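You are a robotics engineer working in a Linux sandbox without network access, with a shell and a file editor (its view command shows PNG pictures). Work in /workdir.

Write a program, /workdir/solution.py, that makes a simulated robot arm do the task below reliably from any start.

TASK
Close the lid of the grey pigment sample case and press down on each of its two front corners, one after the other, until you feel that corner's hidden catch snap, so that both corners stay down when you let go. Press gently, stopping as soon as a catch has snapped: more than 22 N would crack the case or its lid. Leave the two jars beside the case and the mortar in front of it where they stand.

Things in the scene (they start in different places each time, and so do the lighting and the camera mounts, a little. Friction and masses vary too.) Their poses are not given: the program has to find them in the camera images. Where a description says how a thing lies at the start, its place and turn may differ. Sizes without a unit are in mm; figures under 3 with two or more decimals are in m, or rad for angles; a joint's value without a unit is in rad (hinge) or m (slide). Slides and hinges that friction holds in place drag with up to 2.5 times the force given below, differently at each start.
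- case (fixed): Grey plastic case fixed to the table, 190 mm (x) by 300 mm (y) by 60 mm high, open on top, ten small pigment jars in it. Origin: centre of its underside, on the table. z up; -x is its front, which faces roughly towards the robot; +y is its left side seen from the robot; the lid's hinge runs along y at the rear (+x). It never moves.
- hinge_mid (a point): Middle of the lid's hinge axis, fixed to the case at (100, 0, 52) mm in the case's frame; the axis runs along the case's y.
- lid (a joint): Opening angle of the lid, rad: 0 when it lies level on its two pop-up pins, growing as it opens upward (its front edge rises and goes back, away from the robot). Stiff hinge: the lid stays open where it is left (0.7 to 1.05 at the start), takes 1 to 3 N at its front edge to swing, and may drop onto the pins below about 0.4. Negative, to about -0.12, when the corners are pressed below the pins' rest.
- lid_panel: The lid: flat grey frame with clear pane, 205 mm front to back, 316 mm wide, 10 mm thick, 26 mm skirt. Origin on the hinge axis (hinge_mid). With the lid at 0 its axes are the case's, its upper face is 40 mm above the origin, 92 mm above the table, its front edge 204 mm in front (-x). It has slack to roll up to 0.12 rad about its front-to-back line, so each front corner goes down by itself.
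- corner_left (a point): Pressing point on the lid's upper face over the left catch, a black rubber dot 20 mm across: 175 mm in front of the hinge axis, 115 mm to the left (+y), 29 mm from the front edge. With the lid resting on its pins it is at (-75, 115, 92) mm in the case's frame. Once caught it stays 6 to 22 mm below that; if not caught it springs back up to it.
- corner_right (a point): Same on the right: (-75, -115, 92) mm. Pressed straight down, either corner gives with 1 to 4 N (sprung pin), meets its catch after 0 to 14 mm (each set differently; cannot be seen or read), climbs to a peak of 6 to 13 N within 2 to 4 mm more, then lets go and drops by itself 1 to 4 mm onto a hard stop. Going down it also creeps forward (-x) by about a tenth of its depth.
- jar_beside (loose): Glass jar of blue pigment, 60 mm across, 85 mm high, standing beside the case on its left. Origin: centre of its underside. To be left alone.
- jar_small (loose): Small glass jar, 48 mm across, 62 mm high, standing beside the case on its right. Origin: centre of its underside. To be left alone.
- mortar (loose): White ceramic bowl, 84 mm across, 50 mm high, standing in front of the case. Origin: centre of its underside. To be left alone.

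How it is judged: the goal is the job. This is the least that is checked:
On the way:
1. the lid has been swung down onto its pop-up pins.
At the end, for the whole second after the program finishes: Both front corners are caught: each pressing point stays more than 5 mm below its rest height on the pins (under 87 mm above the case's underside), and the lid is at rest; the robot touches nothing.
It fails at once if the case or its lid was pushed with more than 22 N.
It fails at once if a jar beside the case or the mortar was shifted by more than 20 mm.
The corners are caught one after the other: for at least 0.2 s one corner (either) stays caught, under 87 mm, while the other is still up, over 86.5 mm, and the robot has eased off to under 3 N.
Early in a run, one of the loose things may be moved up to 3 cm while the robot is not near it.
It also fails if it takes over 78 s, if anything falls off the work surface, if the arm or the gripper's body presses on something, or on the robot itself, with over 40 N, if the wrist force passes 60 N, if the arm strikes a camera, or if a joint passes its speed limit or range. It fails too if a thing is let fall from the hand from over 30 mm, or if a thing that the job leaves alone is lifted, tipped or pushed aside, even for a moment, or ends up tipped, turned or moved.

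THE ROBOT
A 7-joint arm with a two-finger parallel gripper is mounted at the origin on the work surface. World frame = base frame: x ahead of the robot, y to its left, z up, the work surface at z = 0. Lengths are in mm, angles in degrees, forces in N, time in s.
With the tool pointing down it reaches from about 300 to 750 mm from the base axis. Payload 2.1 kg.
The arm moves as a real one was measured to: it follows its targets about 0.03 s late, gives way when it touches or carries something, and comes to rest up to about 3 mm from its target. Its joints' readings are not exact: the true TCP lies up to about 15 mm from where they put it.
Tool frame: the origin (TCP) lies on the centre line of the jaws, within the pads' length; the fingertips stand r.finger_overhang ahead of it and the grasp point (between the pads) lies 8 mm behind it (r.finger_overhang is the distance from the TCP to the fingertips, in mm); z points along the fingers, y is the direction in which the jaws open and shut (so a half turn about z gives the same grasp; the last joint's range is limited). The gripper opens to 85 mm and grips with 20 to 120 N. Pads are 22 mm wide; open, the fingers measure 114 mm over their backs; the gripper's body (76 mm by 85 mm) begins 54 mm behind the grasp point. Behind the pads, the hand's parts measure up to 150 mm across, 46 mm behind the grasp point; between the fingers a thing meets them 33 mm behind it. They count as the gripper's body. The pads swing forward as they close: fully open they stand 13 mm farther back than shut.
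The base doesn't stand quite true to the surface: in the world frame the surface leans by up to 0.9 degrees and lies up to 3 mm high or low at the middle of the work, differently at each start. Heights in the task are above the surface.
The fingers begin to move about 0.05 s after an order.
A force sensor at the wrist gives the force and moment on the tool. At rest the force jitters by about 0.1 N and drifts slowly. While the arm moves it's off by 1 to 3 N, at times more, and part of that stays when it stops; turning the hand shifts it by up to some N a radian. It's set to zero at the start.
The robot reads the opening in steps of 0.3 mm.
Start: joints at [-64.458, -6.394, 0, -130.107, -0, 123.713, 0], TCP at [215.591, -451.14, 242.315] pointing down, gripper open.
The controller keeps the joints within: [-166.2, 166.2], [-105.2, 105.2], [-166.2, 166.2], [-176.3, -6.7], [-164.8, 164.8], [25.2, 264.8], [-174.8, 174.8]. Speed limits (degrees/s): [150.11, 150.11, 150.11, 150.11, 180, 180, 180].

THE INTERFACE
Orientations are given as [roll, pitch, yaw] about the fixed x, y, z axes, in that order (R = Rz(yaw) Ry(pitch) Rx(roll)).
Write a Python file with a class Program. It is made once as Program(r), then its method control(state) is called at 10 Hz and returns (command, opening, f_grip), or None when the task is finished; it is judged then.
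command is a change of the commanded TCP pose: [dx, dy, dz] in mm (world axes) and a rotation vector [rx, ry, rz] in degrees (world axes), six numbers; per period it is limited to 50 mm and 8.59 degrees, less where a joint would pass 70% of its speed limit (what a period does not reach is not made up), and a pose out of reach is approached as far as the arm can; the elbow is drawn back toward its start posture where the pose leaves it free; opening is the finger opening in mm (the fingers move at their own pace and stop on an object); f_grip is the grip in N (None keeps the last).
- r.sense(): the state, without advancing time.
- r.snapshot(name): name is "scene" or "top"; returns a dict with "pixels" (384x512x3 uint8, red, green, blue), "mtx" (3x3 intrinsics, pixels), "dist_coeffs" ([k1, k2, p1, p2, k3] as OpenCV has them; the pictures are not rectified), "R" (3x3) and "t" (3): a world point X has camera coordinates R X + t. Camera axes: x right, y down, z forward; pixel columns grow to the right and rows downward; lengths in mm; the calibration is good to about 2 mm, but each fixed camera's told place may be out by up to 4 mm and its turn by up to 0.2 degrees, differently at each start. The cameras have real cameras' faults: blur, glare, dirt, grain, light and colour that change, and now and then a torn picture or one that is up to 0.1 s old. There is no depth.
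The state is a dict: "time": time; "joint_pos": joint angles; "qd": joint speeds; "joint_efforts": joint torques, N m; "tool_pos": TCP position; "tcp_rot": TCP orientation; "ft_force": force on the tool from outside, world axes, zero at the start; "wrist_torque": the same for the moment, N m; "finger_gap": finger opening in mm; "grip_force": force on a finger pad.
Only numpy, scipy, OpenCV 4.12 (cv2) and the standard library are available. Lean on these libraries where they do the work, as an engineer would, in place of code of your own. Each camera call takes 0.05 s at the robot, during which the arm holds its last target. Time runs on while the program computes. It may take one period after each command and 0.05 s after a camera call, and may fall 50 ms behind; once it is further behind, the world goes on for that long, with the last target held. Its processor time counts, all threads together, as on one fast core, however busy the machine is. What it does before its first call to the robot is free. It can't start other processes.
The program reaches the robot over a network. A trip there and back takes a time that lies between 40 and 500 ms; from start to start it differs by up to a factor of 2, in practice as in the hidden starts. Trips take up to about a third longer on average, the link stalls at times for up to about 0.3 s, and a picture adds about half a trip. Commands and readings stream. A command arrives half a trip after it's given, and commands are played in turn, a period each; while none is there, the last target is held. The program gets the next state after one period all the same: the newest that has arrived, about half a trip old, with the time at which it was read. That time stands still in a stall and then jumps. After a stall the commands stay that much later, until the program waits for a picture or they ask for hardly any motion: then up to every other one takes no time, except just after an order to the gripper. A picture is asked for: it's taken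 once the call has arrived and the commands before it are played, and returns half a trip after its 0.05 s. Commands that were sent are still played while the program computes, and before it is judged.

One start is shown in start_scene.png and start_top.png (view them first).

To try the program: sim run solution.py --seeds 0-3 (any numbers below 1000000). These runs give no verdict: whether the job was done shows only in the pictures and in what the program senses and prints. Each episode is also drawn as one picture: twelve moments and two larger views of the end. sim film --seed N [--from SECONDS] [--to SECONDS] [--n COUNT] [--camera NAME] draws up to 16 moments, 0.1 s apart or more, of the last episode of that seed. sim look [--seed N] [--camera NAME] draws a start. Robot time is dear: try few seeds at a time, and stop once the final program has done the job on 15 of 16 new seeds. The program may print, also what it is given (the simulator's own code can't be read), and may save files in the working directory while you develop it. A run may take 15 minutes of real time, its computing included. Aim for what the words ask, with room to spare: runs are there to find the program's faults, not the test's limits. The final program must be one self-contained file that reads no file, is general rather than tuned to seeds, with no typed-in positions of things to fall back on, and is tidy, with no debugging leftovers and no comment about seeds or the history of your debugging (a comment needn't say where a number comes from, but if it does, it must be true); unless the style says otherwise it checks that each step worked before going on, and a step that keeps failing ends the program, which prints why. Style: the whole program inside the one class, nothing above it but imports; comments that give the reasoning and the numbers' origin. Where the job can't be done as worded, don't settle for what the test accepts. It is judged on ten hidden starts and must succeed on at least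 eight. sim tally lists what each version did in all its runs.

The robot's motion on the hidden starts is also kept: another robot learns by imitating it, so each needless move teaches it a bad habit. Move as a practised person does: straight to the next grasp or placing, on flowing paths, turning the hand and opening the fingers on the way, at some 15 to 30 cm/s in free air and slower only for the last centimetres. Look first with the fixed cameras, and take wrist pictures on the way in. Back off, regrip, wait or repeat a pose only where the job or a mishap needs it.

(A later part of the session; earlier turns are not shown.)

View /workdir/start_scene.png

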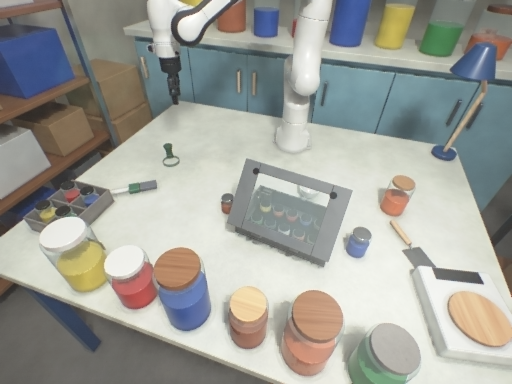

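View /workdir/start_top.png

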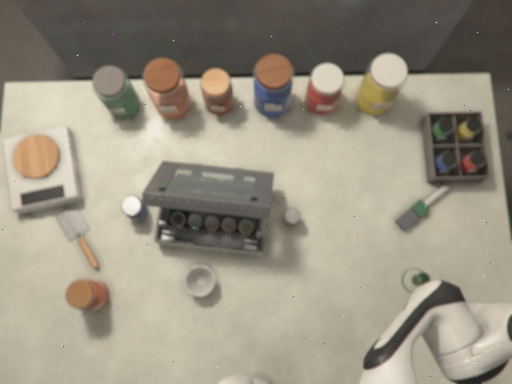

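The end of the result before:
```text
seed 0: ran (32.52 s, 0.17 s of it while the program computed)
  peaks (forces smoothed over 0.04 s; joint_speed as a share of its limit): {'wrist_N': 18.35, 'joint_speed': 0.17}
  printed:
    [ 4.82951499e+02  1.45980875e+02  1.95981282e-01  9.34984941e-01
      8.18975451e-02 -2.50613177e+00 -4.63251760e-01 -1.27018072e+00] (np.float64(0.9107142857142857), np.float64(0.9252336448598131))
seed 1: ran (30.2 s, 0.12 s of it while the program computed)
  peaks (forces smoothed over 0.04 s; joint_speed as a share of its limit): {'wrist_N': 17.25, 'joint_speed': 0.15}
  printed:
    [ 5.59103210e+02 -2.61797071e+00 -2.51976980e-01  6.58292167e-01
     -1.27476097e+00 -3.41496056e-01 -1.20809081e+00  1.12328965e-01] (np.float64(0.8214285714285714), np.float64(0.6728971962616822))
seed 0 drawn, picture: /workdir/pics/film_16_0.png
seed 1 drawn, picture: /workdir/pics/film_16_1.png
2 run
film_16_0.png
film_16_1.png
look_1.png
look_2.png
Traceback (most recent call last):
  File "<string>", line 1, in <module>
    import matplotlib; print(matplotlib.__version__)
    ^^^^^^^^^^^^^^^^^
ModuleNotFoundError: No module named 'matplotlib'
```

```bash
cd /workdir; cat > show.py <<'E'
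import pickle,glob,sys,numpy as np
np.set_printoptions(suppress=True,linewidth=200,precision=1,floatmode='fixed')
log,pics,pose=pickle.load(open(sorted(glob.glob('data/e_*'))[int(sys.argv[1])],'rb'))
print(pose)
for i,(ph,st,c) in enumerate(log):
    if ph=='fly' and i%4: continue
    print(i,ph,'%.2f cz %.1f z %.1f'%(st['time'],c[2],st['tool_pos'][2]),(st['tool_pos']-c)[:2],st['ft_force'])
E
python3 show.py 0
```

```bash
cd /workdir; python3 show.py 1
```

View /workdir/pics/film_16_0.png

```text
[559.1  -2.6  -0.3   0.7]
0 fly 0.00 cz 244.1 z 241.6 [0.0 0.0] [0.0 0.0 0.0]
4 fly 0.76 cz 272.9 z 258.7 [ 0.7 -1.4] [ 0.1  0.4 -0.9]
8 fly 1.16 cz 275.4 z 275.2 [-8.1 -9.6] [-0.8 -0.4 -0.2]
12 fly 1.55 cz 275.4 z 275.4 [-20.2 -22.3] [-0.3  0.2  0.0]
16 fly 1.96 cz 275.4 z 275.4 [-26.5 -28.4] [-0.1  0.2 -0.2]
20 fly 2.36 cz 275.4 z 275.2 [-29.9 -31.0] [0.3 0.3 0.5]
24 fly 2.76 cz 275.4 z 275.2 [-29.8 -29.2] [0.0 0.3 1.0]
28 fly 3.16 cz 275.4 z 275.0 [-23.7 -23.2] [ 1.2  0.4 -0.0]
32 fly 3.56 cz 275.4 z 275.0 [-14.0 -13.6] [ 0.5  1.2 -0.4]
36 fly 3.96 cz 271.7 z 275.1 [-0.7 -0.6] [ 0.8  1.6 -0.3]
40 fly 4.36 cz 229.1 z 249.1 [-0.7 -0.2] [1.3 1.2 0.5]
44 fly 4.76 cz 225.4 z 224.7 [ 0.2 -0.5] [0.8 1.3 0.2]
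47 swing 5.06 cz 224.8 z 224.7 [ 0.8 -1.0] [0.7 1.3 0.4]
48 swing 5.42 cz 223.0 z 224.6 [ 2.1 -1.5] [0.7 1.4 0.3]
49 swing 5.53 cz 220.3 z 224.5 [ 3.9 -2.1] [1.1 1.2 0.8]
50 swing 5.62 cz 217.1 z 222.7 [ 4.9 -2.4] [0.5 1.4 0.4]
51 swing 5.72 cz 213.6 z 219.6 [ 5.4 -2.6] [0.8 1.4 0.1]
52 swing 5.83 cz 210.1 z 216.1 [ 5.5 -2.6] [ 0.6  1.3 -0.0]
53 swing 5.92 cz 206.8 z 212.7 [ 5.2 -2.5] [ 0.4  1.7 -0.2]
54 swing 6.03 cz 204.2 z 209.3 [ 4.6 -2.4] [0.9 1.1 0.2]
55 swing 6.12 cz 202.4 z 206.1 [ 3.6 -2.1] [0.8 1.5 0.1]
56 swing 6.22 cz 201.7 z 203.5 [ 2.2 -1.6] [0.6 1.7 0.3]
57 swing 6.33 cz 201.7 z 201.8 [ 0.9 -1.3] [ 0.5  1.5 -0.1]
58 swing 6.42 cz 197.0 z 201.2 [ 5.8 -2.6] [0.7 1.5 0.2]
59 swing 6.53 cz 192.1 z 201.2 [10.7 -3.8] [2.0 1.0 1.0]
60 swing 6.62 cz 187.1 z 197.8 [11.8 -4.1] [2.4 1.1 1.2]
61 swing 6.72 cz 181.8 z 191.2 [ 9.7 -3.5] [0.8 0.8 0.3]
62 swing 6.82 cz 176.3 z 186.0 [10.1 -3.6] [ 0.8  1.7 -0.5]
63 swing 6.92 cz 170.6 z 181.0 [10.6 -3.8] [1.2 1.5 0.5]
64 swing 7.03 cz 164.8 z 175.5 [10.4 -3.8] [1.2 1.0 0.5]
65 swing 7.12 cz 158.8 z 169.5 [ 9.5 -3.7] [0.6 1.5 0.7]
66 swing 7.22 cz 152.7 z 163.7 [ 8.9 -3.5] [ 0.9  0.8 -0.2]
67 swing 7.33 cz 146.4 z 157.7 [ 8.6 -3.4] [0.7 0.8 0.5]
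68 swing 7.42 cz 139.9 z 151.5 [ 8.1 -3.3] [0.7 1.1 0.3]
69 swing 7.53 cz 133.4 z 145.3 [ 7.4 -3.1] [0.5 0.9 0.2]
70 swing 7.62 cz 126.7 z 139.3 [ 6.6 -2.9] [0.7 1.1 0.0]
71 hover 7.72 cz 126.3 z 133.9 [ 5.3 -2.7] [0.9 1.2 0.8]
72 hover 7.83 cz 125.5 z 127.2 [ 6.3 -2.9] [ 0.1  1.8 -0.0]
73 hover 7.92 cz 125.0 z 124.4 [ 6.6 -3.0] [ 0.8  0.9 -0.3]
74 hover 8.03 cz 125.0 z 124.7 [ 3.6 -2.2] [0.9 1.6 0.1]
75 hover 8.12 cz 125.0 z 125.2 [-0.0 -1.2] [0.5 1.4 0.2]
76 hover 8.22 cz 125.0 z 125.2 [-0.6 -1.0] [ 0.8  1.5 -0.0]
77 hover 8.32 cz 125.0 z 125.3 [-0.6 -1.2] [0.8 1.3 0.1]
78 hover 8.43 cz 125.0 z 125.3 [-0.6 -1.2] [0.7 1.2 0.1]
79 hover 8.53 cz 125.0 z 125.3 [-0.5 -1.1] [0.7 1.3 0.0]
80 hover 8.62 cz 125.0 z 125.3 [-0.5 -1.1] [0.8 1.2 0.1]
81 hover 8.72 cz 125.0 z 125.3 [-0.6 -1.2] [0.7 1.3 0.1]
82 press-115 8.82 cz 124.4 z 125.3 [-0.6 -1.1] [0.7 1.2 0.2]
83 press-115 9.20 cz 123.8 z 125.3 [-0.6 -1.1] [0.7 1.3 0.1]
84 press-115 9.30 cz 123.2 z 125.2 [-0.6 -1.1] [0.7 1.4 0.3]
85 press-115 9.40 cz 122.6 z 124.7 [-0.6 -1.1] [0.6 1.4 0.0]
86 press-115 9.50 cz 122.0 z 123.9 [-0.5 -1.1] [0.8 1.2 0.0]
87 press-115 9.60 cz 121.4 z 123.3 [-0.4 -1.1] [0.8 1.5 0.2]
88 press-115 9.69 cz 120.8 z 122.9 [-0.3 -1.1] [1.0 1.4 0.3]
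89 press-115 9.80 cz 120.2 z 122.3 [-0.3 -1.1] [0.5 1.2 0.5]
90 press-115 9.90 cz 119.6 z 121.6 [-0.4 -1.1] [0.4 1.3 0.1]
91 press-115 10.00 cz 119.0 z 121.0 [-0.3 -1.1] [ 0.6  1.3 -0.1]
92 press-115 10.10 cz 118.4 z 120.4 [-0.3 -1.1] [0.8 1.2 0.1]
93 press-115 10.20 cz 117.8 z 119.9 [-0.3 -1.1] [1.0 1.2 0.4]
94 press-115 10.30 cz 117.2 z 119.2 [-0.3 -1.1] [1.0 1.1 0.1]
95 press-115 10.40 cz 116.6 z 118.6 [-0.3 -1.1] [0.9 1.2 0.2]
96 press-115 10.50 cz 116.0 z 118.0 [-0.3 -1.1] [1.0 1.4 0.3]
97 press-115 10.60 cz 115.4 z 117.4 [-0.3 -1.0] [1.1 1.4 0.1]
98 press-115 10.70 cz 114.8 z 116.8 [-0.3 -1.0] [0.8 1.3 0.2]
99 press-115 10.80 cz 114.2 z 116.2 [-0.3 -1.0] [0.8 1.3 0.2]
100 press-115 10.90 cz 113.6 z 115.6 [-0.3 -1.0] [1.0 1.4 0.3]
101 press-115 11.00 cz 113.0 z 115.0 [-0.3 -1.0] [0.9 1.2 0.1]
102 press-115 11.10 cz 112.4 z 114.4 [-0.3 -1.0] [0.8 1.4 0.1]
103 press-115 11.20 cz 111.8 z 113.8 [-0.3 -1.0] [0.8 1.3 0.2]
104 press-115 11.30 cz 111.2 z 113.2 [-0.3 -1.0] [0.7 1.2 0.0]
105 press-115 11.40 cz 110.6 z 112.6 [-0.3 -1.0] [0.9 1.2 0.1]
106 press-115 11.50 cz 110.0 z 112.0 [-0.3 -1.0] [0.9 1.1 0.2]
107 press-115 11.60 cz 109.4 z 111.4 [-0.3 -1.0] [0.7 1.3 0.1]
108 press-115 11.70 cz 108.8 z 110.8 [-0.3 -1.0] [ 0.6  1.1 -0.0]
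109 press-115 11.80 cz 108.2 z 110.2 [-0.3 -1.0] [ 0.7  1.2 -0.0]
110 press-115 11.90 cz 107.6 z 109.6 [-0.3 -1.0] [0.5 1.1 0.6]
111 press-115 12.00 cz 107.0 z 109.4 [-0.4 -1.0] [0.4 1.1 1.5]
112 press-115 12.10 cz 106.4 z 109.2 [-0.4 -1.0] [0.1 1.2 2.0]
113 press-115 12.20 cz 105.8 z 108.8 [-0.5 -1.0] [-0.1  1.3  2.3]
114 press-115 12.30 cz 105.2 z 108.1 [-0.5 -1.1] [-0.2  1.3  2.7]
115 press-115 12.40 cz 104.6 z 107.4 [-0.6 -1.1] [-0.3  1.0  2.6]
116 press-115 12.50 cz 104.0 z 106.9 [-0.6 -1.1] [-0.6  1.3  2.9]
117 press-115 12.60 cz 103.4 z 106.3 [-0.6 -1.1] [-0.6  1.3  3.0]
118 press-115 12.69 cz 102.8 z 105.8 [-0.7 -1.1] [-0.8  1.4  3.1]
119 press-115 12.80 cz 102.2 z 105.4 [-0.7 -1.2] [-1.4  1.4  4.4]
120 press-115 12.90 cz 101.6 z 105.4 [-0.7 -1.1] [-1.3  1.5  5.2]
121 press-115 13.00 cz 101.0 z 105.2 [-0.7 -1.2] [-1.8  1.2  6.5]
122 press-115 13.10 cz 100.4 z 105.1 [-0.7 -1.2] [-2.1  1.3  7.3]
123 press-115 13.20 cz 99.8 z 104.8 [-0.6 -1.3] [-2.7  1.2  8.9]
124 press-115 13.30 cz 99.2 z 104.7 [-0.6 -1.4] [-2.8  1.5  9.9]
125 press-115 13.40 cz 98.6 z 104.5 [-0.6 -1.4] [-2.6  0.9 10.0]
126 press-115 13.50 cz 98.0 z 104.2 [-0.5 -1.5] [-3.4  1.3 12.2]
127 press-115 13.60 cz 97.4 z 104.2 [-0.5 -1.5] [-3.4  1.3 12.7]
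128 press-115 13.70 cz 96.8 z 103.9 [-0.5 -1.6] [-3.5  0.8 13.1]
129 press-115 13.80 cz 96.2 z 102.8 [-0.5 -1.8] [-0.3  0.7  4.5]
130 hold 13.90 cz 96.2 z 99.1 [-0.7 -1.2] [-9.3  1.5 20.2]
131 hold 14.00 cz 96.2 z 99.6 [-1.0 -1.2] [-2.9  1.1  8.1]
132 hold 14.10 cz 96.2 z 99.6 [-1.0 -1.2] [-3.0  1.4  8.1]
133 hold 14.20 cz 96.2 z 99.6 [-1.0 -1.2] [-2.8  1.5  8.1]
134 up 14.30 cz 97.7 z 99.6 [-1.0 -1.2] [-2.8  1.4  8.2]
135 up 14.67 cz 99.2 z 99.6 [-1.0 -1.2] [-2.8  1.4  8.1]
136 up 14.77 cz 100.7 z 99.7 [-0.9 -1.2] [-3.0  1.5  6.3]
137 up 14.87 cz 102.2 z 100.0 [-0.8 -1.3] [-1.8  1.4  3.4]
138 up 14.97 cz 103.7 z 100.5 [-0.4 -1.2] [0.1 1.1 0.7]
139 up 15.07 cz 105.2 z 101.5 [ 0.5 -1.1] [ 0.8  1.2 -0.0]
140 up 15.17 cz 106.7 z 102.9 [ 0.5 -1.1] [ 0.6  1.0 -0.1]
141 up 15.27 cz 108.2 z 104.7 [ 0.4 -1.2] [ 0.6  1.6 -0.3]
142 up 15.36 cz 109.7 z 106.2 [ 0.4 -1.2] [ 1.0  1.1 -0.0]
143 up 15.47 cz 111.2 z 107.6 [ 0.4 -1.2] [ 0.8  1.0 -0.2]
144 up 15.53 cz 112.7 z 108.6 [ 0.4 -1.2] [ 0.7  1.3 -0.3]
145 up 15.67 cz 114.2 z 110.6 [ 0.4 -1.2] [ 0.6  1.2 -0.2]
146 up 15.76 cz 115.7 z 111.8 [ 0.4 -1.2] [ 0.6  1.6 -0.4]
147 up 15.87 cz 117.2 z 113.3 [ 0.4 -1.2] [ 0.4  1.0 -0.2]
148 up 15.97 cz 118.7 z 114.9 [ 0.4 -1.2] [0.5 1.2 0.0]
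149 up 16.07 cz 119.7 z 116.4 [ 0.4 -1.2] [ 0.4  1.0 -0.2]
150 up 16.17 cz 122.0 z 117.9 [ 0.4 -1.2] [0.7 1.4 0.0]
151 up 16.27 cz 124.7 z 119.1 [ 0.4 -1.3] [ 0.6  1.6 -0.2]
152 up 16.37 cz 127.0 z 120.6 [ 0.4 -1.3] [ 0.6  1.1 -0.4]
153 up 16.47 cz 128.0 z 123.6 [ 0.6 -1.3] [ 0.7  1.3 -0.5]
154 hover 16.57 cz 128.0 z 126.6 [-0.2 -4.1] [ 0.5  1.2 -0.0]
155 hover 16.67 cz 127.9 z 127.9 [ -2.5 -12.0] [0.5 1.1 0.2]
156 hover 16.77 cz 127.7 z 127.9 [ -5.3 -22.7] [ 0.6  0.3 -0.2]
157 hover 16.87 cz 127.5 z 127.9 [ -8.0 -31.6] [ 0.7  0.0 -0.6]
158 hover 16.97 cz 127.2 z 128.2 [ -9.7 -36.7] [ 0.3 -0.1  1.1]
159 hover 17.07 cz 126.9 z 128.1 [-10.8 -40.6] [ 0.0  1.0 -0.3]
160 hover 17.17 cz 126.6 z 127.6 [-11.6 -44.0] [ 1.0  1.3 -0.0]
161 hover 17.27 cz 126.4 z 127.2 [-12.0 -45.4] [ 0.5  0.0 -0.6]
162 hover 17.37 cz 126.1 z 127.1 [-12.0 -44.7] [ 0.6  0.4 -0.7]
163 hover 17.47 cz 125.8 z 126.8 [-11.8 -42.5] [ 1.3  1.1 -0.0]
164 hover 17.57 cz 125.5 z 126.5 [-11.0 -39.5] [ 0.5  1.4 -0.4]
165 hover 17.67 cz 125.3 z 126.1 [ -9.8 -34.7] [0.7 1.2 0.0]
166 hover 17.77 cz 125.1 z 125.8 [ -8.1 -28.2] [0.3 1.6 0.1]
167 hover 17.87 cz 125.0 z 125.6 [ -6.0 -20.3] [1.5 1.7 0.3]
168 hover 17.97 cz 125.0 z 125.3 [ -3.4 -10.8] [ 1.2  2.0 -0.2]
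169 hover 18.06 cz 125.0 z 125.2 [-1.4 -3.2] [ 1.3  2.1 -0.1]
170 hover 18.16 cz 125.0 z 125.1 [-0.4  0.5] [1.0 1.7 0.1]
171 hover 18.27 cz 125.0 z 125.1 [-0.1 -0.4] [1.0 1.1 0.1]
172 hover 18.37 cz 125.0 z 125.0 [ 0.1 -1.4] [0.9 0.9 0.2]
173 hover 18.47 cz 125.0 z 124.9 [-0.0 -0.9] [0.5 1.2 0.1]
174 hover 18.57 cz 125.0 z 124.9 [-0.1 -0.8] [0.5 1.3 0.2]
175 hover 18.67 cz 125.0 z 124.8 [ 0.0 -1.3] [ 0.9  1.0 -0.0]
176 hover 18.77 cz 125.0 z 124.7 [ 0.1 -1.5] [0.9 1.2 0.0]
177 press115 18.87 cz 124.4 z 124.7 [-0.0 -1.3] [0.9 1.1 0.1]
178 press115 19.24 cz 123.8 z 124.7 [ 0.0 -1.3] [0.9 1.1 0.1]
179 press115 19.34 cz 123.2 z 124.6 [ 0.0 -1.4] [ 0.9  1.0 -0.1]
180 press115 19.44 cz 122.6 z 124.5 [-0.0 -1.4] [ 0.9  1.0 -0.0]
181 press115 19.54 cz 122.0 z 123.8 [-0.3 -1.4] [ 0.7  0.8 -0.1]
182 press115 19.64 cz 121.4 z 123.1 [-0.4 -1.5] [0.5 1.0 0.1]
183 press115 19.74 cz 120.8 z 122.6 [-0.3 -1.5] [0.5 1.0 0.1]
184 press115 19.84 cz 120.2 z 122.1 [-0.3 -1.5] [0.6 0.9 0.0]
185 press115 19.94 cz 119.6 z 121.5 [-0.2 -1.4] [0.7 1.1 0.0]
186 press115 20.04 cz 119.0 z 120.9 [-0.1 -1.4] [0.5 1.2 0.1]
187 press115 20.13 cz 118.4 z 120.4 [-0.1 -1.4] [0.6 1.3 0.0]
188 press115 20.24 cz 117.8 z 119.7 [-0.2 -1.4] [ 0.6  1.2 -0.0]
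189 press115 20.34 cz 117.2 z 119.1 [-0.2 -1.4] [ 0.7  1.4 -0.1]
190 press115 20.44 cz 116.6 z 118.5 [-0.1 -1.4] [ 1.0  1.4 -0.2]
191 press115 20.54 cz 116.0 z 117.9 [-0.1 -1.4] [0.9 1.3 0.3]
192 press115 20.64 cz 115.4 z 117.3 [-0.1 -1.4] [0.7 1.1 0.2]
193 press115 20.74 cz 114.8 z 116.7 [-0.1 -1.4] [0.6 1.0 0.4]
194 press115 20.84 cz 114.2 z 116.1 [-0.1 -1.4] [0.7 1.0 0.3]
195 press115 20.94 cz 113.6 z 115.5 [-0.1 -1.4] [0.7 1.2 0.0]
196 press115 21.04 cz 113.0 z 114.9 [-0.1 -1.4] [0.6 1.1 0.3]
197 press115 21.14 cz 112.4 z 114.3 [-0.1 -1.4] [ 0.8  1.0 -0.1]
198 press115 21.24 cz 111.8 z 113.7 [-0.1 -1.4] [0.9 1.1 0.1]
199 press115 21.34 cz 111.2 z 113.1 [-0.1 -1.4] [0.8 1.4 0.1]
200 press115 21.44 cz 110.6 z 112.5 [-0.1 -1.4] [0.7 1.2 0.2]
201 press115 21.54 cz 110.0 z 111.9 [-0.1 -1.4] [0.8 1.4 0.3]
202 press115 21.64 cz 109.4 z 111.3 [-0.1 -1.4] [0.8 1.4 0.4]
203 press115 21.74 cz 108.8 z 110.7 [-0.1 -1.4] [0.6 1.3 0.3]
204 press115 21.84 cz 108.2 z 110.1 [-0.1 -1.4] [0.8 1.5 0.4]
205 press115 21.94 cz 107.6 z 109.5 [-0.1 -1.4] [0.6 1.2 0.1]
206 press115 22.04 cz 107.0 z 108.9 [-0.1 -1.4] [0.8 1.3 0.1]
207 press115 22.14 cz 106.4 z 108.3 [-0.1 -1.4] [0.8 1.4 0.0]
208 press115 22.24 cz 105.8 z 107.8 [-0.1 -1.4] [0.7 1.3 0.8]
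209 press115 22.34 cz 105.2 z 107.5 [-0.1 -1.4] [0.6 1.3 1.2]
210 press115 22.44 cz 104.6 z 107.2 [-0.1 -1.3] [0.6 1.2 1.7]
211 press115 22.54 cz 104.0 z 106.8 [-0.1 -1.3] [0.4 1.4 2.1]
212 press115 22.64 cz 103.4 z 106.2 [-0.1 -1.3] [0.1 1.3 2.3]
213 press115 22.74 cz 102.8 z 105.6 [-0.1 -1.2] [0.4 1.3 2.1]
214 press115 22.84 cz 102.2 z 105.0 [-0.1 -1.2] [0.4 1.6 2.4]
215 press115 22.94 cz 101.6 z 104.5 [-0.1 -1.1] [0.4 1.8 2.5]
216 press115 23.04 cz 101.0 z 103.9 [-0.1 -1.1] [-0.0  1.8  2.4]
217 press115 23.14 cz 100.4 z 103.3 [-0.2 -1.1] [0.1 1.7 2.5]
218 press115 23.24 cz 99.8 z 102.8 [-0.2 -1.0] [0.2 1.7 2.5]
219 press115 23.34 cz 99.2 z 102.4 [-0.2 -1.0] [-0.5  1.5  3.9]
220 press115 23.44 cz 98.6 z 102.4 [-0.2 -1.0] [-0.3  1.5  4.3]
221 press115 23.54 cz 98.0 z 102.2 [-0.1 -1.0] [-0.8  1.6  5.7]
222 press115 23.64 cz 97.4 z 102.0 [-0.1 -1.0] [-1.0  1.5  6.4]
223 press115 23.74 cz 96.8 z 101.9 [-0.1 -0.9] [-1.0  1.4  7.0]
224 press115 23.84 cz 96.2 z 101.8 [-0.1 -0.9] [-1.4  1.3  8.4]
225 press115 23.94 cz 95.6 z 101.6 [-0.0 -0.9] [-1.2  1.4  8.8]
226 press115 24.04 cz 95.0 z 101.4 [-0.0 -0.9] [-1.9  1.5 10.2]
227 press115 24.14 cz 94.4 z 101.4 [-0.0 -0.9] [-1.9  1.4 10.3]
228 press115 24.24 cz 93.8 z 101.1 [ 0.1 -0.8] [-2.8  1.2 12.7]
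229 press115 24.34 cz 93.2 z 101.1 [ 0.0 -0.8] [-2.7  1.2 13.4]
230 press115 24.44 cz 92.6 z 100.6 [ 0.1 -0.8] [-2.7  1.3 13.8]
231 press115 24.54 cz 92.0 z 100.1 [ 0.1 -0.7] [-2.1  1.5 12.7]
232 press115 24.64 cz 91.4 z 98.5 [-0.1 -0.6] [0.8 2.3 3.6]
233 press115 24.74 cz 90.8 z 95.7 [ 0.0 -0.4] [-3.7  0.9 10.7]
234 press115 24.84 cz 90.2 z 95.9 [-0.1 -0.5] [-2.1  1.6  9.5]
235 press115 24.94 cz 89.6 z 95.9 [-0.1 -0.5] [-1.9  1.7  9.8]
236 press115 25.04 cz 89.0 z 95.8 [-0.1 -0.5] [-2.3  1.6 11.2]
237 press115 25.14 cz 88.4 z 95.7 [-0.1 -0.5] [-2.5  1.6 12.4]
238 press115 25.24 cz 87.8 z 95.7 [-0.1 -0.5] [-2.9  1.5 13.6]
239 press115 25.34 cz 87.2 z 95.6 [-0.1 -0.5] [-3.2  1.5 14.7]
240 hold 25.44 cz 87.2 z 95.5 [-0.1 -0.5] [-3.6  1.4 16.0]
241 hold 25.54 cz 87.2 z 95.5 [-0.1 -0.5] [-3.9  1.3 16.7]
242 hold 25.64 cz 87.2 z 95.5 [-0.1 -0.5] [-3.8  1.3 16.8]
243 hold 25.74 cz 87.2 z 95.5 [-0.1 -0.5] [-3.9  1.3 16.8]
244 up 25.84 cz 88.7 z 95.5 [-0.1 -0.5] [-3.8  1.4 16.7]
245 up 26.21 cz 90.2 z 95.5 [-0.1 -0.5] [-3.8  1.4 16.8]
246 up 26.31 cz 91.7 z 95.5 [-0.1 -0.5] [-3.9  1.2 15.7]
247 up 26.41 cz 93.2 z 95.7 [-0.0 -0.5] [-4.0  1.2 13.1]
248 up 26.51 cz 94.7 z 95.9 [-0.0 -0.5] [-3.2  1.5 10.1]
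249 up 26.61 cz 96.2 z 96.0 [-0.0 -0.5] [-2.2  1.6  7.1]
250 up 26.71 cz 97.7 z 96.2 [-0.0 -0.5] [-1.5  1.7  4.5]
251 up 26.81 cz 99.2 z 96.5 [ 0.0 -0.5] [-0.5  1.7  2.0]
252 up 26.91 cz 100.7 z 97.2 [ 0.3 -0.7] [0.7 1.3 0.2]
253 up 27.01 cz 102.2 z 98.4 [ 0.6 -1.2] [ 0.8  1.3 -0.2]
254 up 27.11 cz 103.7 z 100.0 [ 0.6 -1.3] [0.8 0.9 0.0]
255 up 27.21 cz 105.2 z 101.7 [ 0.6 -1.1] [ 0.9  1.2 -0.1]
256 up 27.31 cz 106.7 z 103.2 [ 0.6 -1.1] [ 0.7  1.2 -0.2]
257 up 27.41 cz 108.2 z 104.5 [ 0.6 -1.2] [ 0.7  1.5 -0.1]
258 up 27.51 cz 109.7 z 106.1 [ 0.6 -1.2] [0.7 1.1 0.0]
259 up 27.61 cz 111.6 z 107.6 [ 0.6 -1.2] [0.8 1.4 0.2]
260 up 27.71 cz 116.1 z 109.1 [ 0.6 -1.2] [0.9 1.3 0.1]
261 up 27.81 cz 121.6 z 111.0 [ 0.7 -1.2] [ 0.5  1.3 -0.2]
262 up 27.91 cz 126.1 z 115.1 [ 0.9 -1.2] [ 0.6  1.2 -0.7]
263 up 28.01 cz 128.0 z 121.5 [ 1.0 -1.2] [1.2 0.9 0.5]
264 up 28.11 cz 128.0 z 126.8 [ 0.7 -1.2] [1.1 1.5 0.7]
265 up 28.21 cz 128.0 z 128.5 [ 0.4 -1.3] [1.0 1.4 0.3]
266 up 28.31 cz 128.0 z 128.4 [ 0.3 -1.3] [ 0.9  1.3 -0.1]
267 up 28.41 cz 128.0 z 128.4 [ 0.3 -1.3] [ 1.0  1.1 -0.2]
268 up 28.51 cz 128.0 z 128.4 [ 0.3 -1.3] [ 1.0  1.1 -0.1]
269 up 28.61 cz 128.0 z 128.4 [ 0.3 -1.3] [ 1.0  1.1 -0.0]
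```

```text
[483.0 146.0   0.2   0.9]
0 fly 0.00 cz 245.6 z 241.6 [0.0 0.0] [0.0 0.0 0.0]
4 fly 0.78 cz 291.4 z 271.0 [ 0.7 -1.5] [-0.7  0.2  0.3]
8 fly 1.18 cz 295.4 z 295.2 [ -8.6 -13.6] [-0.6 -0.6 -0.2]
12 fly 1.58 cz 295.4 z 295.5 [-20.5 -31.2] [-0.8  0.1  0.1]
16 fly 1.98 cz 295.4 z 295.5 [-27.8 -42.1] [-1.2 -0.6 -0.2]
20 fly 2.38 cz 295.4 z 295.3 [-31.0 -46.2] [-2.0 -0.7 -0.6]
24 fly 2.78 cz 295.4 z 295.4 [-32.0 -43.3] [-1.0 -0.4 -1.4]
28 fly 3.18 cz 295.4 z 295.1 [-26.2 -34.6] [-2.4 -1.1 -0.5]
32 fly 3.58 cz 295.4 z 294.8 [-15.1 -20.3] [-2.3 -0.8 -0.1]
36 fly 3.98 cz 291.7 z 294.9 [-0.8 -1.0] [-2.5 -0.6  0.2]
40 fly 4.38 cz 249.1 z 269.0 [-0.7 -0.5] [-3.5 -0.7 -0.4]
44 fly 4.78 cz 245.4 z 244.6 [ 0.2 -0.7] [-2.8 -1.2 -0.1]
47 swing 5.08 cz 244.9 z 244.6 [ 1.1 -1.0] [-2.7 -1.1 -0.2]
48 swing 5.43 cz 243.5 z 244.6 [ 2.9 -0.9] [-2.7 -1.2 -0.1]
49 swing 5.53 cz 241.5 z 244.4 [ 5.4 -0.6] [-2.2 -1.3  0.2]
50 swing 5.63 cz 239.1 z 243.1 [ 6.5 -0.2] [-2.7 -0.9  0.0]
51 swing 5.73 cz 236.5 z 241.1 [7.3 0.1] [-2.0 -1.3  0.7]
52 swing 5.83 cz 233.8 z 238.5 [ 7.4 -0.0] [-2.3 -1.2 -0.2]
53 swing 5.93 cz 231.4 z 235.8 [ 7.1 -0.1] [-2.1 -1.1  0.2]
54 swing 6.03 cz 229.4 z 233.2 [ 6.2 -0.3] [-2.4 -1.0  0.0]
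55 swing 6.13 cz 228.1 z 230.8 [ 4.8 -0.5] [-2.8 -1.3 -0.2]
56 swing 6.23 cz 227.6 z 228.9 [ 2.9 -0.9] [-2.7 -1.4 -0.1]
57 swing 6.33 cz 227.6 z 227.6 [ 1.2 -1.2] [-2.7 -1.0 -0.0]
58 swing 6.43 cz 224.6 z 227.1 [ 7.0 -0.0] [-2.6 -1.1  0.0]
59 swing 6.53 cz 221.3 z 227.0 [13.0  1.2] [-1.5 -1.0  0.6]
60 swing 6.63 cz 217.8 z 224.5 [14.3  1.4] [-1.5 -0.7  0.2]
61 swing 6.73 cz 214.0 z 221.0 [13.4  1.2] [-1.7 -1.1  0.3]
62 swing 6.83 cz 210.0 z 217.4 [12.2  1.0] [-1.0 -0.9  0.1]
63 swing 6.93 cz 205.8 z 213.7 [12.3  1.0] [-1.4 -0.7  0.7]
64 swing 7.03 cz 201.3 z 209.5 [12.2  0.9] [-1.0 -1.2  0.2]
65 swing 7.13 cz 196.6 z 205.2 [11.7  0.8] [-1.7 -0.6  0.7]
66 swing 7.23 cz 191.7 z 200.8 [11.2  0.7] [-1.4 -0.4  0.1]
67 swing 7.33 cz 186.6 z 196.1 [10.8  0.6] [-1.5 -1.1  0.2]
68 swing 7.43 cz 181.3 z 191.1 [10.5  0.5] [-1.6 -0.9  0.3]
69 swing 7.53 cz 175.8 z 185.9 [10.9  0.6] [-1.4 -0.7  0.3]
70 swing 7.63 cz 170.2 z 180.6 [11.2  0.6] [-1.8 -0.9  0.3]
71 swing 7.73 cz 164.3 z 175.1 [10.8  0.5] [-1.9 -0.5  0.5]
72 swing 7.83 cz 158.3 z 169.4 [10.1  0.4] [-1.8 -0.8  0.7]
73 swing 7.93 cz 152.1 z 163.6 [9.5 0.3] [-1.9 -0.4  0.6]
74 swing 8.03 cz 145.8 z 157.5 [9.1 0.2] [-1.9 -1.3  0.3]
75 swing 8.13 cz 139.4 z 151.3 [8.5 0.2] [-2.2 -1.3  0.4]
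76 swing 8.23 cz 132.9 z 145.2 [7.8 0.1] [-2.2 -1.2  0.8]
77 swing 8.33 cz 126.2 z 139.4 [6.8 0.0] [-2.0 -1.9  0.9]
78 hover 8.43 cz 125.9 z 133.4 [ 5.3 -0.1] [-2.5 -1.5  0.7]
79 hover 8.53 cz 125.3 z 126.8 [6.6 0.2] [-2.4 -0.7 -0.8]
80 hover 8.63 cz 125.0 z 124.1 [6.9 0.2] [-2.2 -1.5 -0.7]
81 hover 8.73 cz 125.0 z 124.9 [ 4.2 -0.7] [-1.6 -1.0  0.4]
82 hover 8.83 cz 125.0 z 125.4 [ 0.3 -1.4] [-3.0 -1.2 -0.0]
83 hover 8.93 cz 125.0 z 125.4 [-0.3 -1.3] [-2.9 -1.2  0.1]
84 hover 9.03 cz 125.0 z 125.5 [-0.3 -1.2] [-2.6 -1.4  0.3]
85 hover 9.13 cz 125.0 z 125.5 [-0.3 -1.3] [-2.7 -1.4  0.2]
86 hover 9.23 cz 125.0 z 125.5 [-0.3 -1.2] [-2.8 -1.4  0.2]
87 hover 9.33 cz 125.0 z 125.5 [-0.3 -1.2] [-2.7 -1.4  0.3]
88 hover 9.43 cz 125.0 z 125.5 [-0.3 -1.2] [-2.6 -1.5  0.3]
89 press-115 9.53 cz 124.4 z 125.5 [-0.3 -1.2] [-2.5 -1.5  0.1]
90 press-115 9.95 cz 123.8 z 125.5 [-0.3 -1.1] [-2.6 -1.5  0.3]
91 press-115 10.05 cz 123.2 z 125.4 [-0.3 -1.1] [-2.7 -1.4  0.2]
92 press-115 10.15 cz 122.6 z 124.9 [-0.3 -1.1] [-2.5 -1.1  0.4]
93 press-115 10.25 cz 122.0 z 124.1 [-0.2 -1.0] [-3.0 -1.4  0.6]
94 press-115 10.35 cz 121.4 z 123.5 [-0.2 -1.0] [-2.8 -1.6  0.5]
95 press-115 10.45 cz 120.8 z 123.1 [-0.3 -1.0] [-2.8 -1.2  0.5]
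96 press-115 10.55 cz 120.2 z 122.4 [-0.3 -1.0] [-2.8 -1.3  0.6]
97 press-115 10.65 cz 119.6 z 121.8 [-0.3 -0.9] [-2.6 -1.4  0.7]
98 press-115 10.75 cz 119.0 z 121.2 [-0.3 -0.9] [-2.9 -1.4  0.7]
99 press-115 10.85 cz 118.4 z 120.6 [-0.3 -0.9] [-2.9 -1.3  0.7]
100 press-115 10.95 cz 117.8 z 120.0 [-0.3 -0.9] [-2.7 -1.3  0.5]
101 press-115 11.05 cz 117.2 z 119.5 [-0.3 -0.9] [-3.1 -1.4  1.3]
102 press-115 11.15 cz 116.6 z 119.1 [-0.4 -0.9] [-3.6 -1.6  1.3]
103 press-115 11.25 cz 116.0 z 118.6 [-0.6 -1.0] [-3.8 -1.7  1.5]
104 press-115 11.35 cz 115.4 z 118.0 [-0.5 -1.0] [-3.9 -1.7  1.5]
105 press-115 11.45 cz 114.8 z 117.3 [-0.5 -1.1] [-3.5 -1.7  1.2]
106 press-115 11.55 cz 114.2 z 116.7 [-0.5 -1.1] [-3.7 -1.6  1.8]
107 press-115 11.65 cz 113.6 z 116.2 [-0.5 -1.1] [-3.6 -1.6  2.0]
108 press-115 11.75 cz 113.0 z 115.6 [-0.6 -1.2] [-3.6 -2.0  2.0]
109 press-115 11.85 cz 112.4 z 115.0 [-0.6 -1.2] [-3.7 -2.0  2.0]
110 press-115 11.95 cz 111.8 z 114.4 [-0.6 -1.2] [-3.2 -1.9  1.7]
111 press-115 12.05 cz 111.2 z 113.8 [-0.7 -1.2] [-3.9 -1.9  1.9]
112 press-115 12.15 cz 110.6 z 113.3 [-0.8 -1.2] [-3.8 -2.1  2.4]
113 press-115 12.25 cz 110.0 z 112.7 [-0.9 -1.3] [-4.3 -1.8  2.5]
114 press-115 12.35 cz 109.4 z 112.1 [-1.0 -1.4] [-4.4 -1.8  2.6]
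115 press-115 12.45 cz 108.8 z 111.5 [-1.0 -1.4] [-4.7 -2.0  2.7]
116 press-115 12.55 cz 108.2 z 110.9 [-1.0 -1.4] [-4.3 -2.0  2.8]
117 press-115 12.65 cz 107.6 z 110.3 [-1.0 -1.5] [-4.3 -2.1  2.8]
118 press-115 12.75 cz 107.0 z 109.8 [-1.0 -1.5] [-4.6 -2.1  3.0]
119 press-115 12.85 cz 106.4 z 109.2 [-1.0 -1.5] [-4.5 -2.2  3.0]
120 press-115 12.95 cz 105.8 z 108.6 [-1.0 -1.5] [-4.6 -2.4  3.0]
121 press-115 13.05 cz 105.2 z 108.0 [-1.0 -1.5] [-4.4 -2.4  3.0]
122 press-115 13.15 cz 104.6 z 107.4 [-1.1 -1.5] [-4.4 -2.3  3.0]
123 press-115 13.25 cz 104.0 z 106.8 [-1.1 -1.5] [-4.7 -2.4  3.0]
124 press-115 13.35 cz 103.4 z 106.2 [-1.1 -1.5] [-4.9 -2.5  3.2]
125 press-115 13.45 cz 102.8 z 105.6 [-1.2 -1.6] [-5.3 -2.1  3.3]
126 press-115 13.55 cz 102.2 z 105.0 [-1.2 -1.6] [-5.2 -2.1  3.1]
127 press-115 13.65 cz 101.6 z 104.5 [-1.1 -1.5] [-5.0 -2.3  3.0]
128 press-115 13.75 cz 101.0 z 103.9 [-1.1 -1.4] [-4.7 -2.2  3.0]
129 press-115 13.85 cz 100.4 z 103.2 [-1.1 -1.5] [-4.9 -2.2  3.3]
130 press-115 13.95 cz 99.8 z 102.7 [-1.2 -1.5] [-5.3 -2.1  3.3]
131 press-115 14.05 cz 99.2 z 102.1 [-1.2 -1.5] [-5.1 -2.0  3.2]
132 press-115 14.15 cz 98.6 z 101.5 [-1.2 -1.5] [-5.2 -1.9  3.2]
133 press-115 14.25 cz 98.0 z 100.8 [-1.3 -1.5] [-5.2 -2.3  3.4]
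134 press-115 14.35 cz 97.4 z 100.2 [-1.3 -1.6] [-5.2 -2.3  3.3]
135 press-115 14.45 cz 96.8 z 99.7 [-1.4 -1.6] [-5.3 -2.5  3.3]
136 press-115 14.55 cz 96.2 z 99.1 [-1.3 -1.5] [-5.2 -2.3  3.4]
137 press-115 14.65 cz 95.6 z 98.5 [-1.2 -1.4] [-5.1 -2.3  3.2]
138 press-115 14.75 cz 95.0 z 97.9 [-1.2 -1.4] [-5.1 -2.2  3.2]
139 press-115 14.85 cz 94.4 z 97.3 [-1.2 -1.4] [-5.3 -2.3  3.7]
140 press-115 14.95 cz 93.8 z 97.1 [-1.2 -1.5] [-5.6 -2.3  4.7]
141 press-115 15.05 cz 93.2 z 96.9 [-1.2 -1.5] [-5.8 -2.4  5.8]
142 press-115 15.15 cz 92.6 z 96.7 [-1.2 -1.5] [-6.5 -2.4  6.9]
143 press-115 15.25 cz 92.0 z 96.5 [-1.2 -1.5] [-6.5 -2.4  7.8]
144 press-115 15.35 cz 91.4 z 96.3 [-1.2 -1.5] [-6.8 -2.7  8.9]
145 press-115 15.45 cz 90.8 z 96.0 [-1.1 -1.5] [-6.9 -2.5  9.6]
146 press-115 15.55 cz 90.2 z 95.7 [-1.0 -1.6] [-7.4 -3.0 10.6]
147 press-115 15.65 cz 89.6 z 95.0 [-1.0 -1.7] [-5.6 -2.9  7.8]
148 press-115 15.75 cz 89.0 z 92.3 [-1.2 -1.6] [-5.2 -2.5  5.5]
149 press-115 15.85 cz 88.4 z 91.9 [-1.1 -1.6] [-8.4 -2.3  9.1]
150 press-115 15.95 cz 87.8 z 91.8 [-1.2 -1.6] [-7.9 -2.2  9.4]
151 press-115 16.05 cz 87.2 z 91.8 [-1.2 -1.6] [-7.7 -2.3  9.5]
152 press-115 16.15 cz 86.6 z 91.8 [-1.2 -1.6] [-7.5 -2.3  9.9]
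153 press-115 16.25 cz 86.0 z 91.7 [-1.2 -1.6] [-8.0 -2.4 11.7]
154 press-115 16.35 cz 85.4 z 91.6 [-1.2 -1.6] [-8.6 -2.4 13.1]
155 press-115 16.40 cz 84.8 z 91.5 [-1.2 -1.6] [-8.9 -2.5 13.8]
156 hold 16.55 cz 84.8 z 91.4 [-1.2 -1.6] [-9.4 -2.3 15.7]
157 hold 16.65 cz 84.8 z 91.3 [-1.2 -1.6] [-9.8 -2.4 17.0]
158 hold 16.75 cz 84.8 z 91.3 [-1.2 -1.6] [-9.9 -2.3 16.9]
159 hold 16.85 cz 84.8 z 91.3 [-1.2 -1.6] [-9.8 -2.3 16.9]
160 up 16.95 cz 86.3 z 91.3 [-1.2 -1.6] [-9.8 -2.4 16.9]
161 up 17.31 cz 87.8 z 91.3 [-1.2 -1.6] [-9.9 -2.4 16.8]
162 up 17.41 cz 89.3 z 91.4 [-1.2 -1.6] [-9.8 -2.5 15.5]
163 up 17.51 cz 90.8 z 91.6 [-1.1 -1.6] [-9.4 -2.8 12.2]
164 up 17.61 cz 92.3 z 91.8 [-1.1 -1.6] [-8.3 -2.4  8.5]
165 up 17.71 cz 93.8 z 92.1 [-1.2 -1.6] [-7.2 -2.5  5.2]
166 up 17.81 cz 95.3 z 92.6 [-0.9 -1.5] [-4.6 -1.9  2.0]
167 up 17.91 cz 96.8 z 93.6 [ 0.2 -1.1] [-2.5 -1.0 -0.3]
168 up 18.01 cz 98.3 z 94.8 [ 0.8 -0.8] [-2.4 -1.0 -0.0]
169 up 18.11 cz 99.8 z 96.3 [ 0.5 -0.8] [-2.6 -1.1 -0.2]
170 up 18.21 cz 101.3 z 98.1 [ 0.5 -0.9] [-3.0 -1.3 -0.3]
171 up 18.31 cz 102.8 z 99.5 [ 0.5 -0.9] [-2.5 -1.5 -0.1]
172 up 18.41 cz 104.3 z 100.9 [ 0.5 -0.9] [-2.6 -1.4 -0.0]
173 up 18.51 cz 105.8 z 102.4 [ 0.6 -0.9] [-2.6 -1.2 -0.0]
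174 up 18.61 cz 107.3 z 104.0 [ 0.6 -0.9] [-2.7 -1.0 -0.3]
175 up 18.71 cz 109.5 z 105.5 [ 0.5 -0.9] [-2.7 -1.0 -0.1]
176 up 18.81 cz 114.6 z 107.0 [ 0.6 -0.9] [-2.4 -0.8 -0.2]
177 up 18.91 cz 120.7 z 109.2 [ 0.7 -0.9] [-2.1 -1.4 -0.7]
178 up 19.01 cz 125.8 z 114.1 [ 0.9 -0.9] [-2.8 -1.4 -0.8]
179 up 19.11 cz 128.0 z 120.8 [ 1.0 -0.9] [-2.7 -1.1  0.0]
180 hover 19.21 cz 128.0 z 126.6 [ 1.3 -3.8] [-2.6 -1.0  0.8]
181 hover 19.31 cz 127.9 z 128.7 [  2.6 -11.8] [-2.8 -1.5  0.2]
182 hover 19.41 cz 127.7 z 128.4 [  4.5 -22.0] [-2.5 -2.3 -0.2]
183 hover 19.51 cz 127.5 z 127.7 [  6.4 -30.1] [-2.2 -2.6  0.2]
184 hover 19.61 cz 127.2 z 127.1 [  7.6 -34.8] [-2.0 -1.3 -0.6]
185 hover 19.71 cz 126.9 z 127.2 [  8.3 -38.5] [-2.6 -1.8 -0.1]
186 hover 19.81 cz 126.6 z 127.3 [  8.7 -41.5] [-2.7 -2.1 -0.3]
187 hover 19.91 cz 126.4 z 127.1 [  8.6 -42.8] [-2.7 -2.0  0.0]
188 hover 20.01 cz 126.1 z 127.2 [  7.6 -42.7] [-2.6 -1.4 -0.6]
189 hover 20.11 cz 125.8 z 127.3 [  6.7 -41.1] [-2.2 -2.1  0.1]
190 hover 20.21 cz 125.5 z 126.9 [  6.5 -37.9] [-3.2 -1.3  0.4]
191 hover 20.31 cz 125.3 z 126.2 [  5.8 -33.2] [-2.3 -0.7 -0.4]
192 hover 20.41 cz 125.1 z 125.9 [  4.6 -26.7] [-2.7 -0.5 -0.2]
193 hover 20.51 cz 125.0 z 125.7 [  2.9 -18.8] [-3.1 -0.8 -0.2]
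194 hover 20.61 cz 125.0 z 125.5 [ 1.2 -9.9] [-2.3 -0.4 -0.4]
195 hover 20.71 cz 125.0 z 125.3 [-0.1 -2.5] [-2.5 -0.3 -0.5]
196 hover 20.81 cz 125.0 z 125.2 [-0.6  0.1] [-3.0 -0.6  0.0]
197 hover 20.91 cz 125.0 z 125.3 [-0.1 -0.8] [-2.7 -1.3 -0.4]
198 hover 21.01 cz 125.0 z 125.3 [ 0.3 -1.5] [-2.6 -1.2 -0.1]
199 hover 21.11 cz 125.0 z 125.3 [ 0.0 -0.9] [-2.5 -1.0  0.1]
200 hover 21.21 cz 125.0 z 125.3 [-0.1 -0.8] [-2.7 -1.1  0.1]
201 hover 21.31 cz 125.0 z 125.3 [ 0.1 -1.1] [-2.8 -1.0 -0.0]
202 hover 21.41 cz 125.0 z 125.4 [ 0.1 -1.1] [-2.7 -0.8  0.2]
203 press115 21.51 cz 124.4 z 125.4 [ 0.0 -0.9] [-2.7 -0.7 -0.1]
204 press115 21.86 cz 123.8 z 125.4 [ 0.0 -1.0] [-2.6 -0.9 -0.1]
205 press115 21.96 cz 123.2 z 125.1 [-0.0 -1.1] [-2.5 -0.7 -0.1]
206 press115 22.06 cz 122.6 z 124.4 [-0.4 -1.2] [-2.6 -0.9  0.1]
207 press115 22.16 cz 122.0 z 123.8 [-0.6 -1.4] [-2.7 -1.0 -0.1]
208 press115 22.26 cz 121.4 z 123.4 [-0.4 -1.3] [-2.7 -1.0  0.0]
209 press115 22.36 cz 120.8 z 122.8 [-0.4 -1.3] [-2.6 -0.8  0.1]
210 press115 22.46 cz 120.2 z 122.1 [-0.3 -1.2] [-2.5 -0.8  0.1]
211 press115 22.56 cz 119.6 z 121.6 [-0.3 -1.2] [-2.4 -1.1  0.0]
212 press115 22.66 cz 119.0 z 121.1 [-0.2 -1.2] [-2.6 -1.1  0.1]
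213 press115 22.76 cz 118.4 z 120.5 [-0.2 -1.1] [-2.6 -1.0  0.1]
214 press115 22.86 cz 117.8 z 119.9 [-0.2 -1.1] [-2.3 -0.8  0.1]
215 press115 22.96 cz 117.2 z 119.3 [-0.2 -1.1] [-2.7 -0.9  0.1]
216 press115 23.06 cz 116.6 z 118.7 [-0.2 -1.1] [-2.7 -1.4  0.4]
217 press115 23.16 cz 116.0 z 118.1 [-0.2 -1.1] [-2.7 -1.1  0.2]
218 press115 23.26 cz 115.4 z 117.5 [-0.2 -1.1] [-2.8 -1.0  0.2]
219 press115 23.36 cz 114.8 z 116.9 [-0.2 -1.1] [-2.6 -1.0  0.2]
220 press115 23.46 cz 114.2 z 116.3 [-0.2 -1.1] [-2.6 -1.0  0.3]
221 press115 23.56 cz 113.6 z 115.7 [-0.2 -1.1] [-2.3 -1.0  0.1]
222 press115 23.66 cz 113.0 z 115.1 [-0.2 -1.1] [-2.7 -1.3  0.1]
223 press115 23.76 cz 112.4 z 114.5 [-0.2 -1.1] [-2.6 -1.2  0.2]
224 press115 23.86 cz 111.8 z 113.9 [-0.2 -1.1] [-2.5 -1.2 -0.0]
225 press115 23.96 cz 111.2 z 113.3 [-0.2 -1.1] [-2.4 -1.0 -0.1]
226 press115 24.06 cz 110.6 z 112.7 [-0.2 -1.1] [-2.5 -1.1 -0.3]
227 press115 24.06 cz 110.0 z 112.7 [-0.2 -1.1] [-2.5 -1.1 -0.3]
228 press115 24.06 cz 109.4 z 112.7 [-0.2 -1.1] [-2.5 -1.1 -0.3]
229 press115 24.36 cz 108.8 z 111.9 [-0.1 -1.1] [-2.4 -1.2  0.0]
230 press115 24.46 cz 108.2 z 111.8 [-0.1 -1.1] [-2.5 -1.3  0.2]
231 press115 24.56 cz 107.6 z 111.1 [-0.2 -1.1] [-2.6 -0.8  0.3]
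232 press115 24.66 cz 107.0 z 110.4 [-0.1 -1.0] [-2.8 -0.7  0.9]
233 press115 24.76 cz 106.4 z 110.1 [-0.1 -1.0] [-3.2 -0.9  1.2]
234 press115 24.86 cz 105.8 z 109.8 [-0.1 -1.0] [-2.9 -0.9  1.5]
235 press115 24.96 cz 105.2 z 109.3 [-0.1 -0.9] [-3.2 -0.9  1.9]
236 press115 25.06 cz 104.6 z 108.8 [-0.1 -0.8] [-3.1 -1.1  2.1]
237 press115 25.16 cz 104.0 z 108.3 [-0.1 -0.8] [-3.1 -1.1  2.1]
238 press115 25.26 cz 103.4 z 107.7 [-0.1 -0.7] [-3.2 -1.0  2.2]
239 press115 25.36 cz 102.8 z 107.1 [-0.1 -0.7] [-3.3 -0.7  2.3]
240 press115 25.46 cz 102.2 z 106.6 [-0.1 -0.6] [-3.3 -0.7  2.3]
241 press115 25.56 cz 101.6 z 106.0 [-0.1 -0.6] [-3.3 -0.7  2.5]
242 press115 25.66 cz 101.0 z 105.4 [-0.2 -0.6] [-3.2 -0.6  2.5]
243 press115 25.76 cz 100.4 z 104.8 [-0.2 -0.5] [-3.3 -0.6  3.0]
244 press115 25.86 cz 99.8 z 104.2 [-0.2 -0.5] [-3.4 -0.6  2.7]
245 press115 25.96 cz 99.2 z 103.6 [-0.2 -0.5] [-3.3 -0.8  2.9]
246 press115 26.06 cz 98.6 z 103.1 [-0.2 -0.5] [-3.5 -0.7  3.2]
247 press115 26.16 cz 98.0 z 102.5 [-0.3 -0.4] [-3.3 -0.9  2.6]
248 press115 26.26 cz 97.4 z 101.9 [-0.3 -0.4] [-3.6 -0.7  2.7]
249 press115 26.36 cz 96.8 z 101.3 [-0.3 -0.4] [-3.7 -0.8  2.7]
250 press115 26.46 cz 96.2 z 100.7 [-0.3 -0.4] [-3.8 -0.7  3.1]
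251 press115 26.56 cz 95.6 z 100.5 [-0.3 -0.3] [-4.2 -0.7  4.3]
252 press115 26.66 cz 95.0 z 100.4 [-0.3 -0.3] [-4.4 -0.8  5.2]
253 press115 26.76 cz 94.4 z 100.2 [-0.3 -0.3] [-4.8 -1.4  6.5]
254 press115 26.86 cz 93.8 z 100.0 [-0.3 -0.2] [-4.9 -1.3  7.1]
255 press115 26.92 cz 93.2 z 99.9 [-0.2 -0.2] [-5.1 -1.4  7.7]
256 press115 26.92 cz 92.6 z 99.9 [-0.2 -0.2] [-5.1 -1.4  7.7]
257 press115 27.16 cz 92.0 z 99.5 [-0.2 -0.1] [-6.1 -1.9 11.6]
258 press115 27.26 cz 91.4 z 99.2 [-0.1 -0.0] [-6.0 -1.8 12.1]
259 press115 27.36 cz 90.8 z 99.2 [-0.1 -0.0] [-6.2 -1.8 12.8]
260 press115 27.46 cz 90.2 z 99.1 [-0.1 -0.0] [-6.6 -2.0 14.2]
261 hold 27.56 cz 90.2 z 98.7 [-0.1  0.1] [-7.1 -2.2 16.1]
262 hold 27.66 cz 90.2 z 98.6 [-0.1  0.1] [-7.2 -2.1 16.5]
263 hold 27.76 cz 90.2 z 98.6 [-0.1  0.1] [-7.5 -2.3 17.6]
264 hold 27.86 cz 90.2 z 97.9 [-0.1  0.2] [-7.0 -1.7 16.1]
265 up 27.96 cz 91.7 z 96.3 [-0.1  0.1] [-3.4  0.1  5.5]
266 up 28.42 cz 93.2 z 93.8 [-0.1  0.2] [-4.7 -0.4  7.7]
267 up 28.42 cz 94.7 z 93.8 [-0.1  0.2] [-4.7 -0.4  7.7]
268 up 28.73 cz 96.2 z 93.8 [-0.1  0.2] [-4.5 -0.4  7.5]
269 up 28.83 cz 97.7 z 93.9 [-0.0  0.2] [-4.8 -0.6  6.5]
270 up 28.93 cz 99.2 z 94.2 [0.0 0.2] [-4.4 -0.5  3.7]
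271 up 29.03 cz 100.7 z 94.5 [0.0 0.2] [-3.8 -0.3  1.5]
272 up 29.13 cz 102.2 z 95.5 [ 0.3 -0.2] [-2.4 -1.1  0.2]
273 up 29.23 cz 103.7 z 96.8 [ 0.6 -0.9] [-2.5 -1.5 -0.4]
274 up 29.33 cz 105.2 z 98.4 [ 0.5 -0.8] [-2.5 -1.0  0.2]
275 up 29.43 cz 106.7 z 100.0 [ 0.4 -0.6] [-2.6 -1.1  0.1]
276 up 29.53 cz 108.2 z 101.4 [ 0.4 -0.7] [-2.8 -0.6 -0.5]
277 up 29.63 cz 109.7 z 102.9 [ 0.5 -0.8] [-2.7 -1.1 -0.7]
278 up 29.73 cz 111.2 z 104.4 [ 0.5 -0.7] [-2.5 -0.9 -0.2]
279 up 29.83 cz 112.7 z 105.9 [ 0.5 -0.7] [-2.5 -0.8 -0.2]
280 up 29.93 cz 114.3 z 107.4 [ 0.5 -0.8] [-2.6 -0.9 -0.1]
281 up 30.03 cz 118.1 z 108.9 [ 0.5 -0.8] [-2.4 -1.3 -0.1]
282 up 30.13 cz 122.6 z 110.4 [ 0.5 -0.8] [-2.7 -1.0  0.2]
283 up 30.15 cz 126.4 z 110.7 [ 0.5 -0.8] [-2.6 -1.1  0.1]
284 up 30.33 cz 128.0 z 113.5 [ 0.5 -0.8] [-2.5 -1.2 -0.3]
285 up 30.43 cz 128.0 z 116.4 [ 0.7 -0.7] [-2.3 -1.7 -0.6]
286 up 30.53 cz 128.0 z 121.5 [ 0.8 -0.7] [-2.6 -1.5  0.2]
287 up 30.63 cz 128.0 z 126.3 [ 0.7 -0.7] [-3.0 -1.2  0.1]
288 up 30.73 cz 128.0 z 128.3 [ 0.4 -0.9] [-2.7 -0.9  0.6]
289 up 30.83 cz 128.0 z 128.3 [ 0.4 -1.0] [-2.5 -1.0  0.1]
290 up 30.93 cz 128.0 z 128.3 [ 0.4 -1.0] [-2.6 -1.0  0.2]
```

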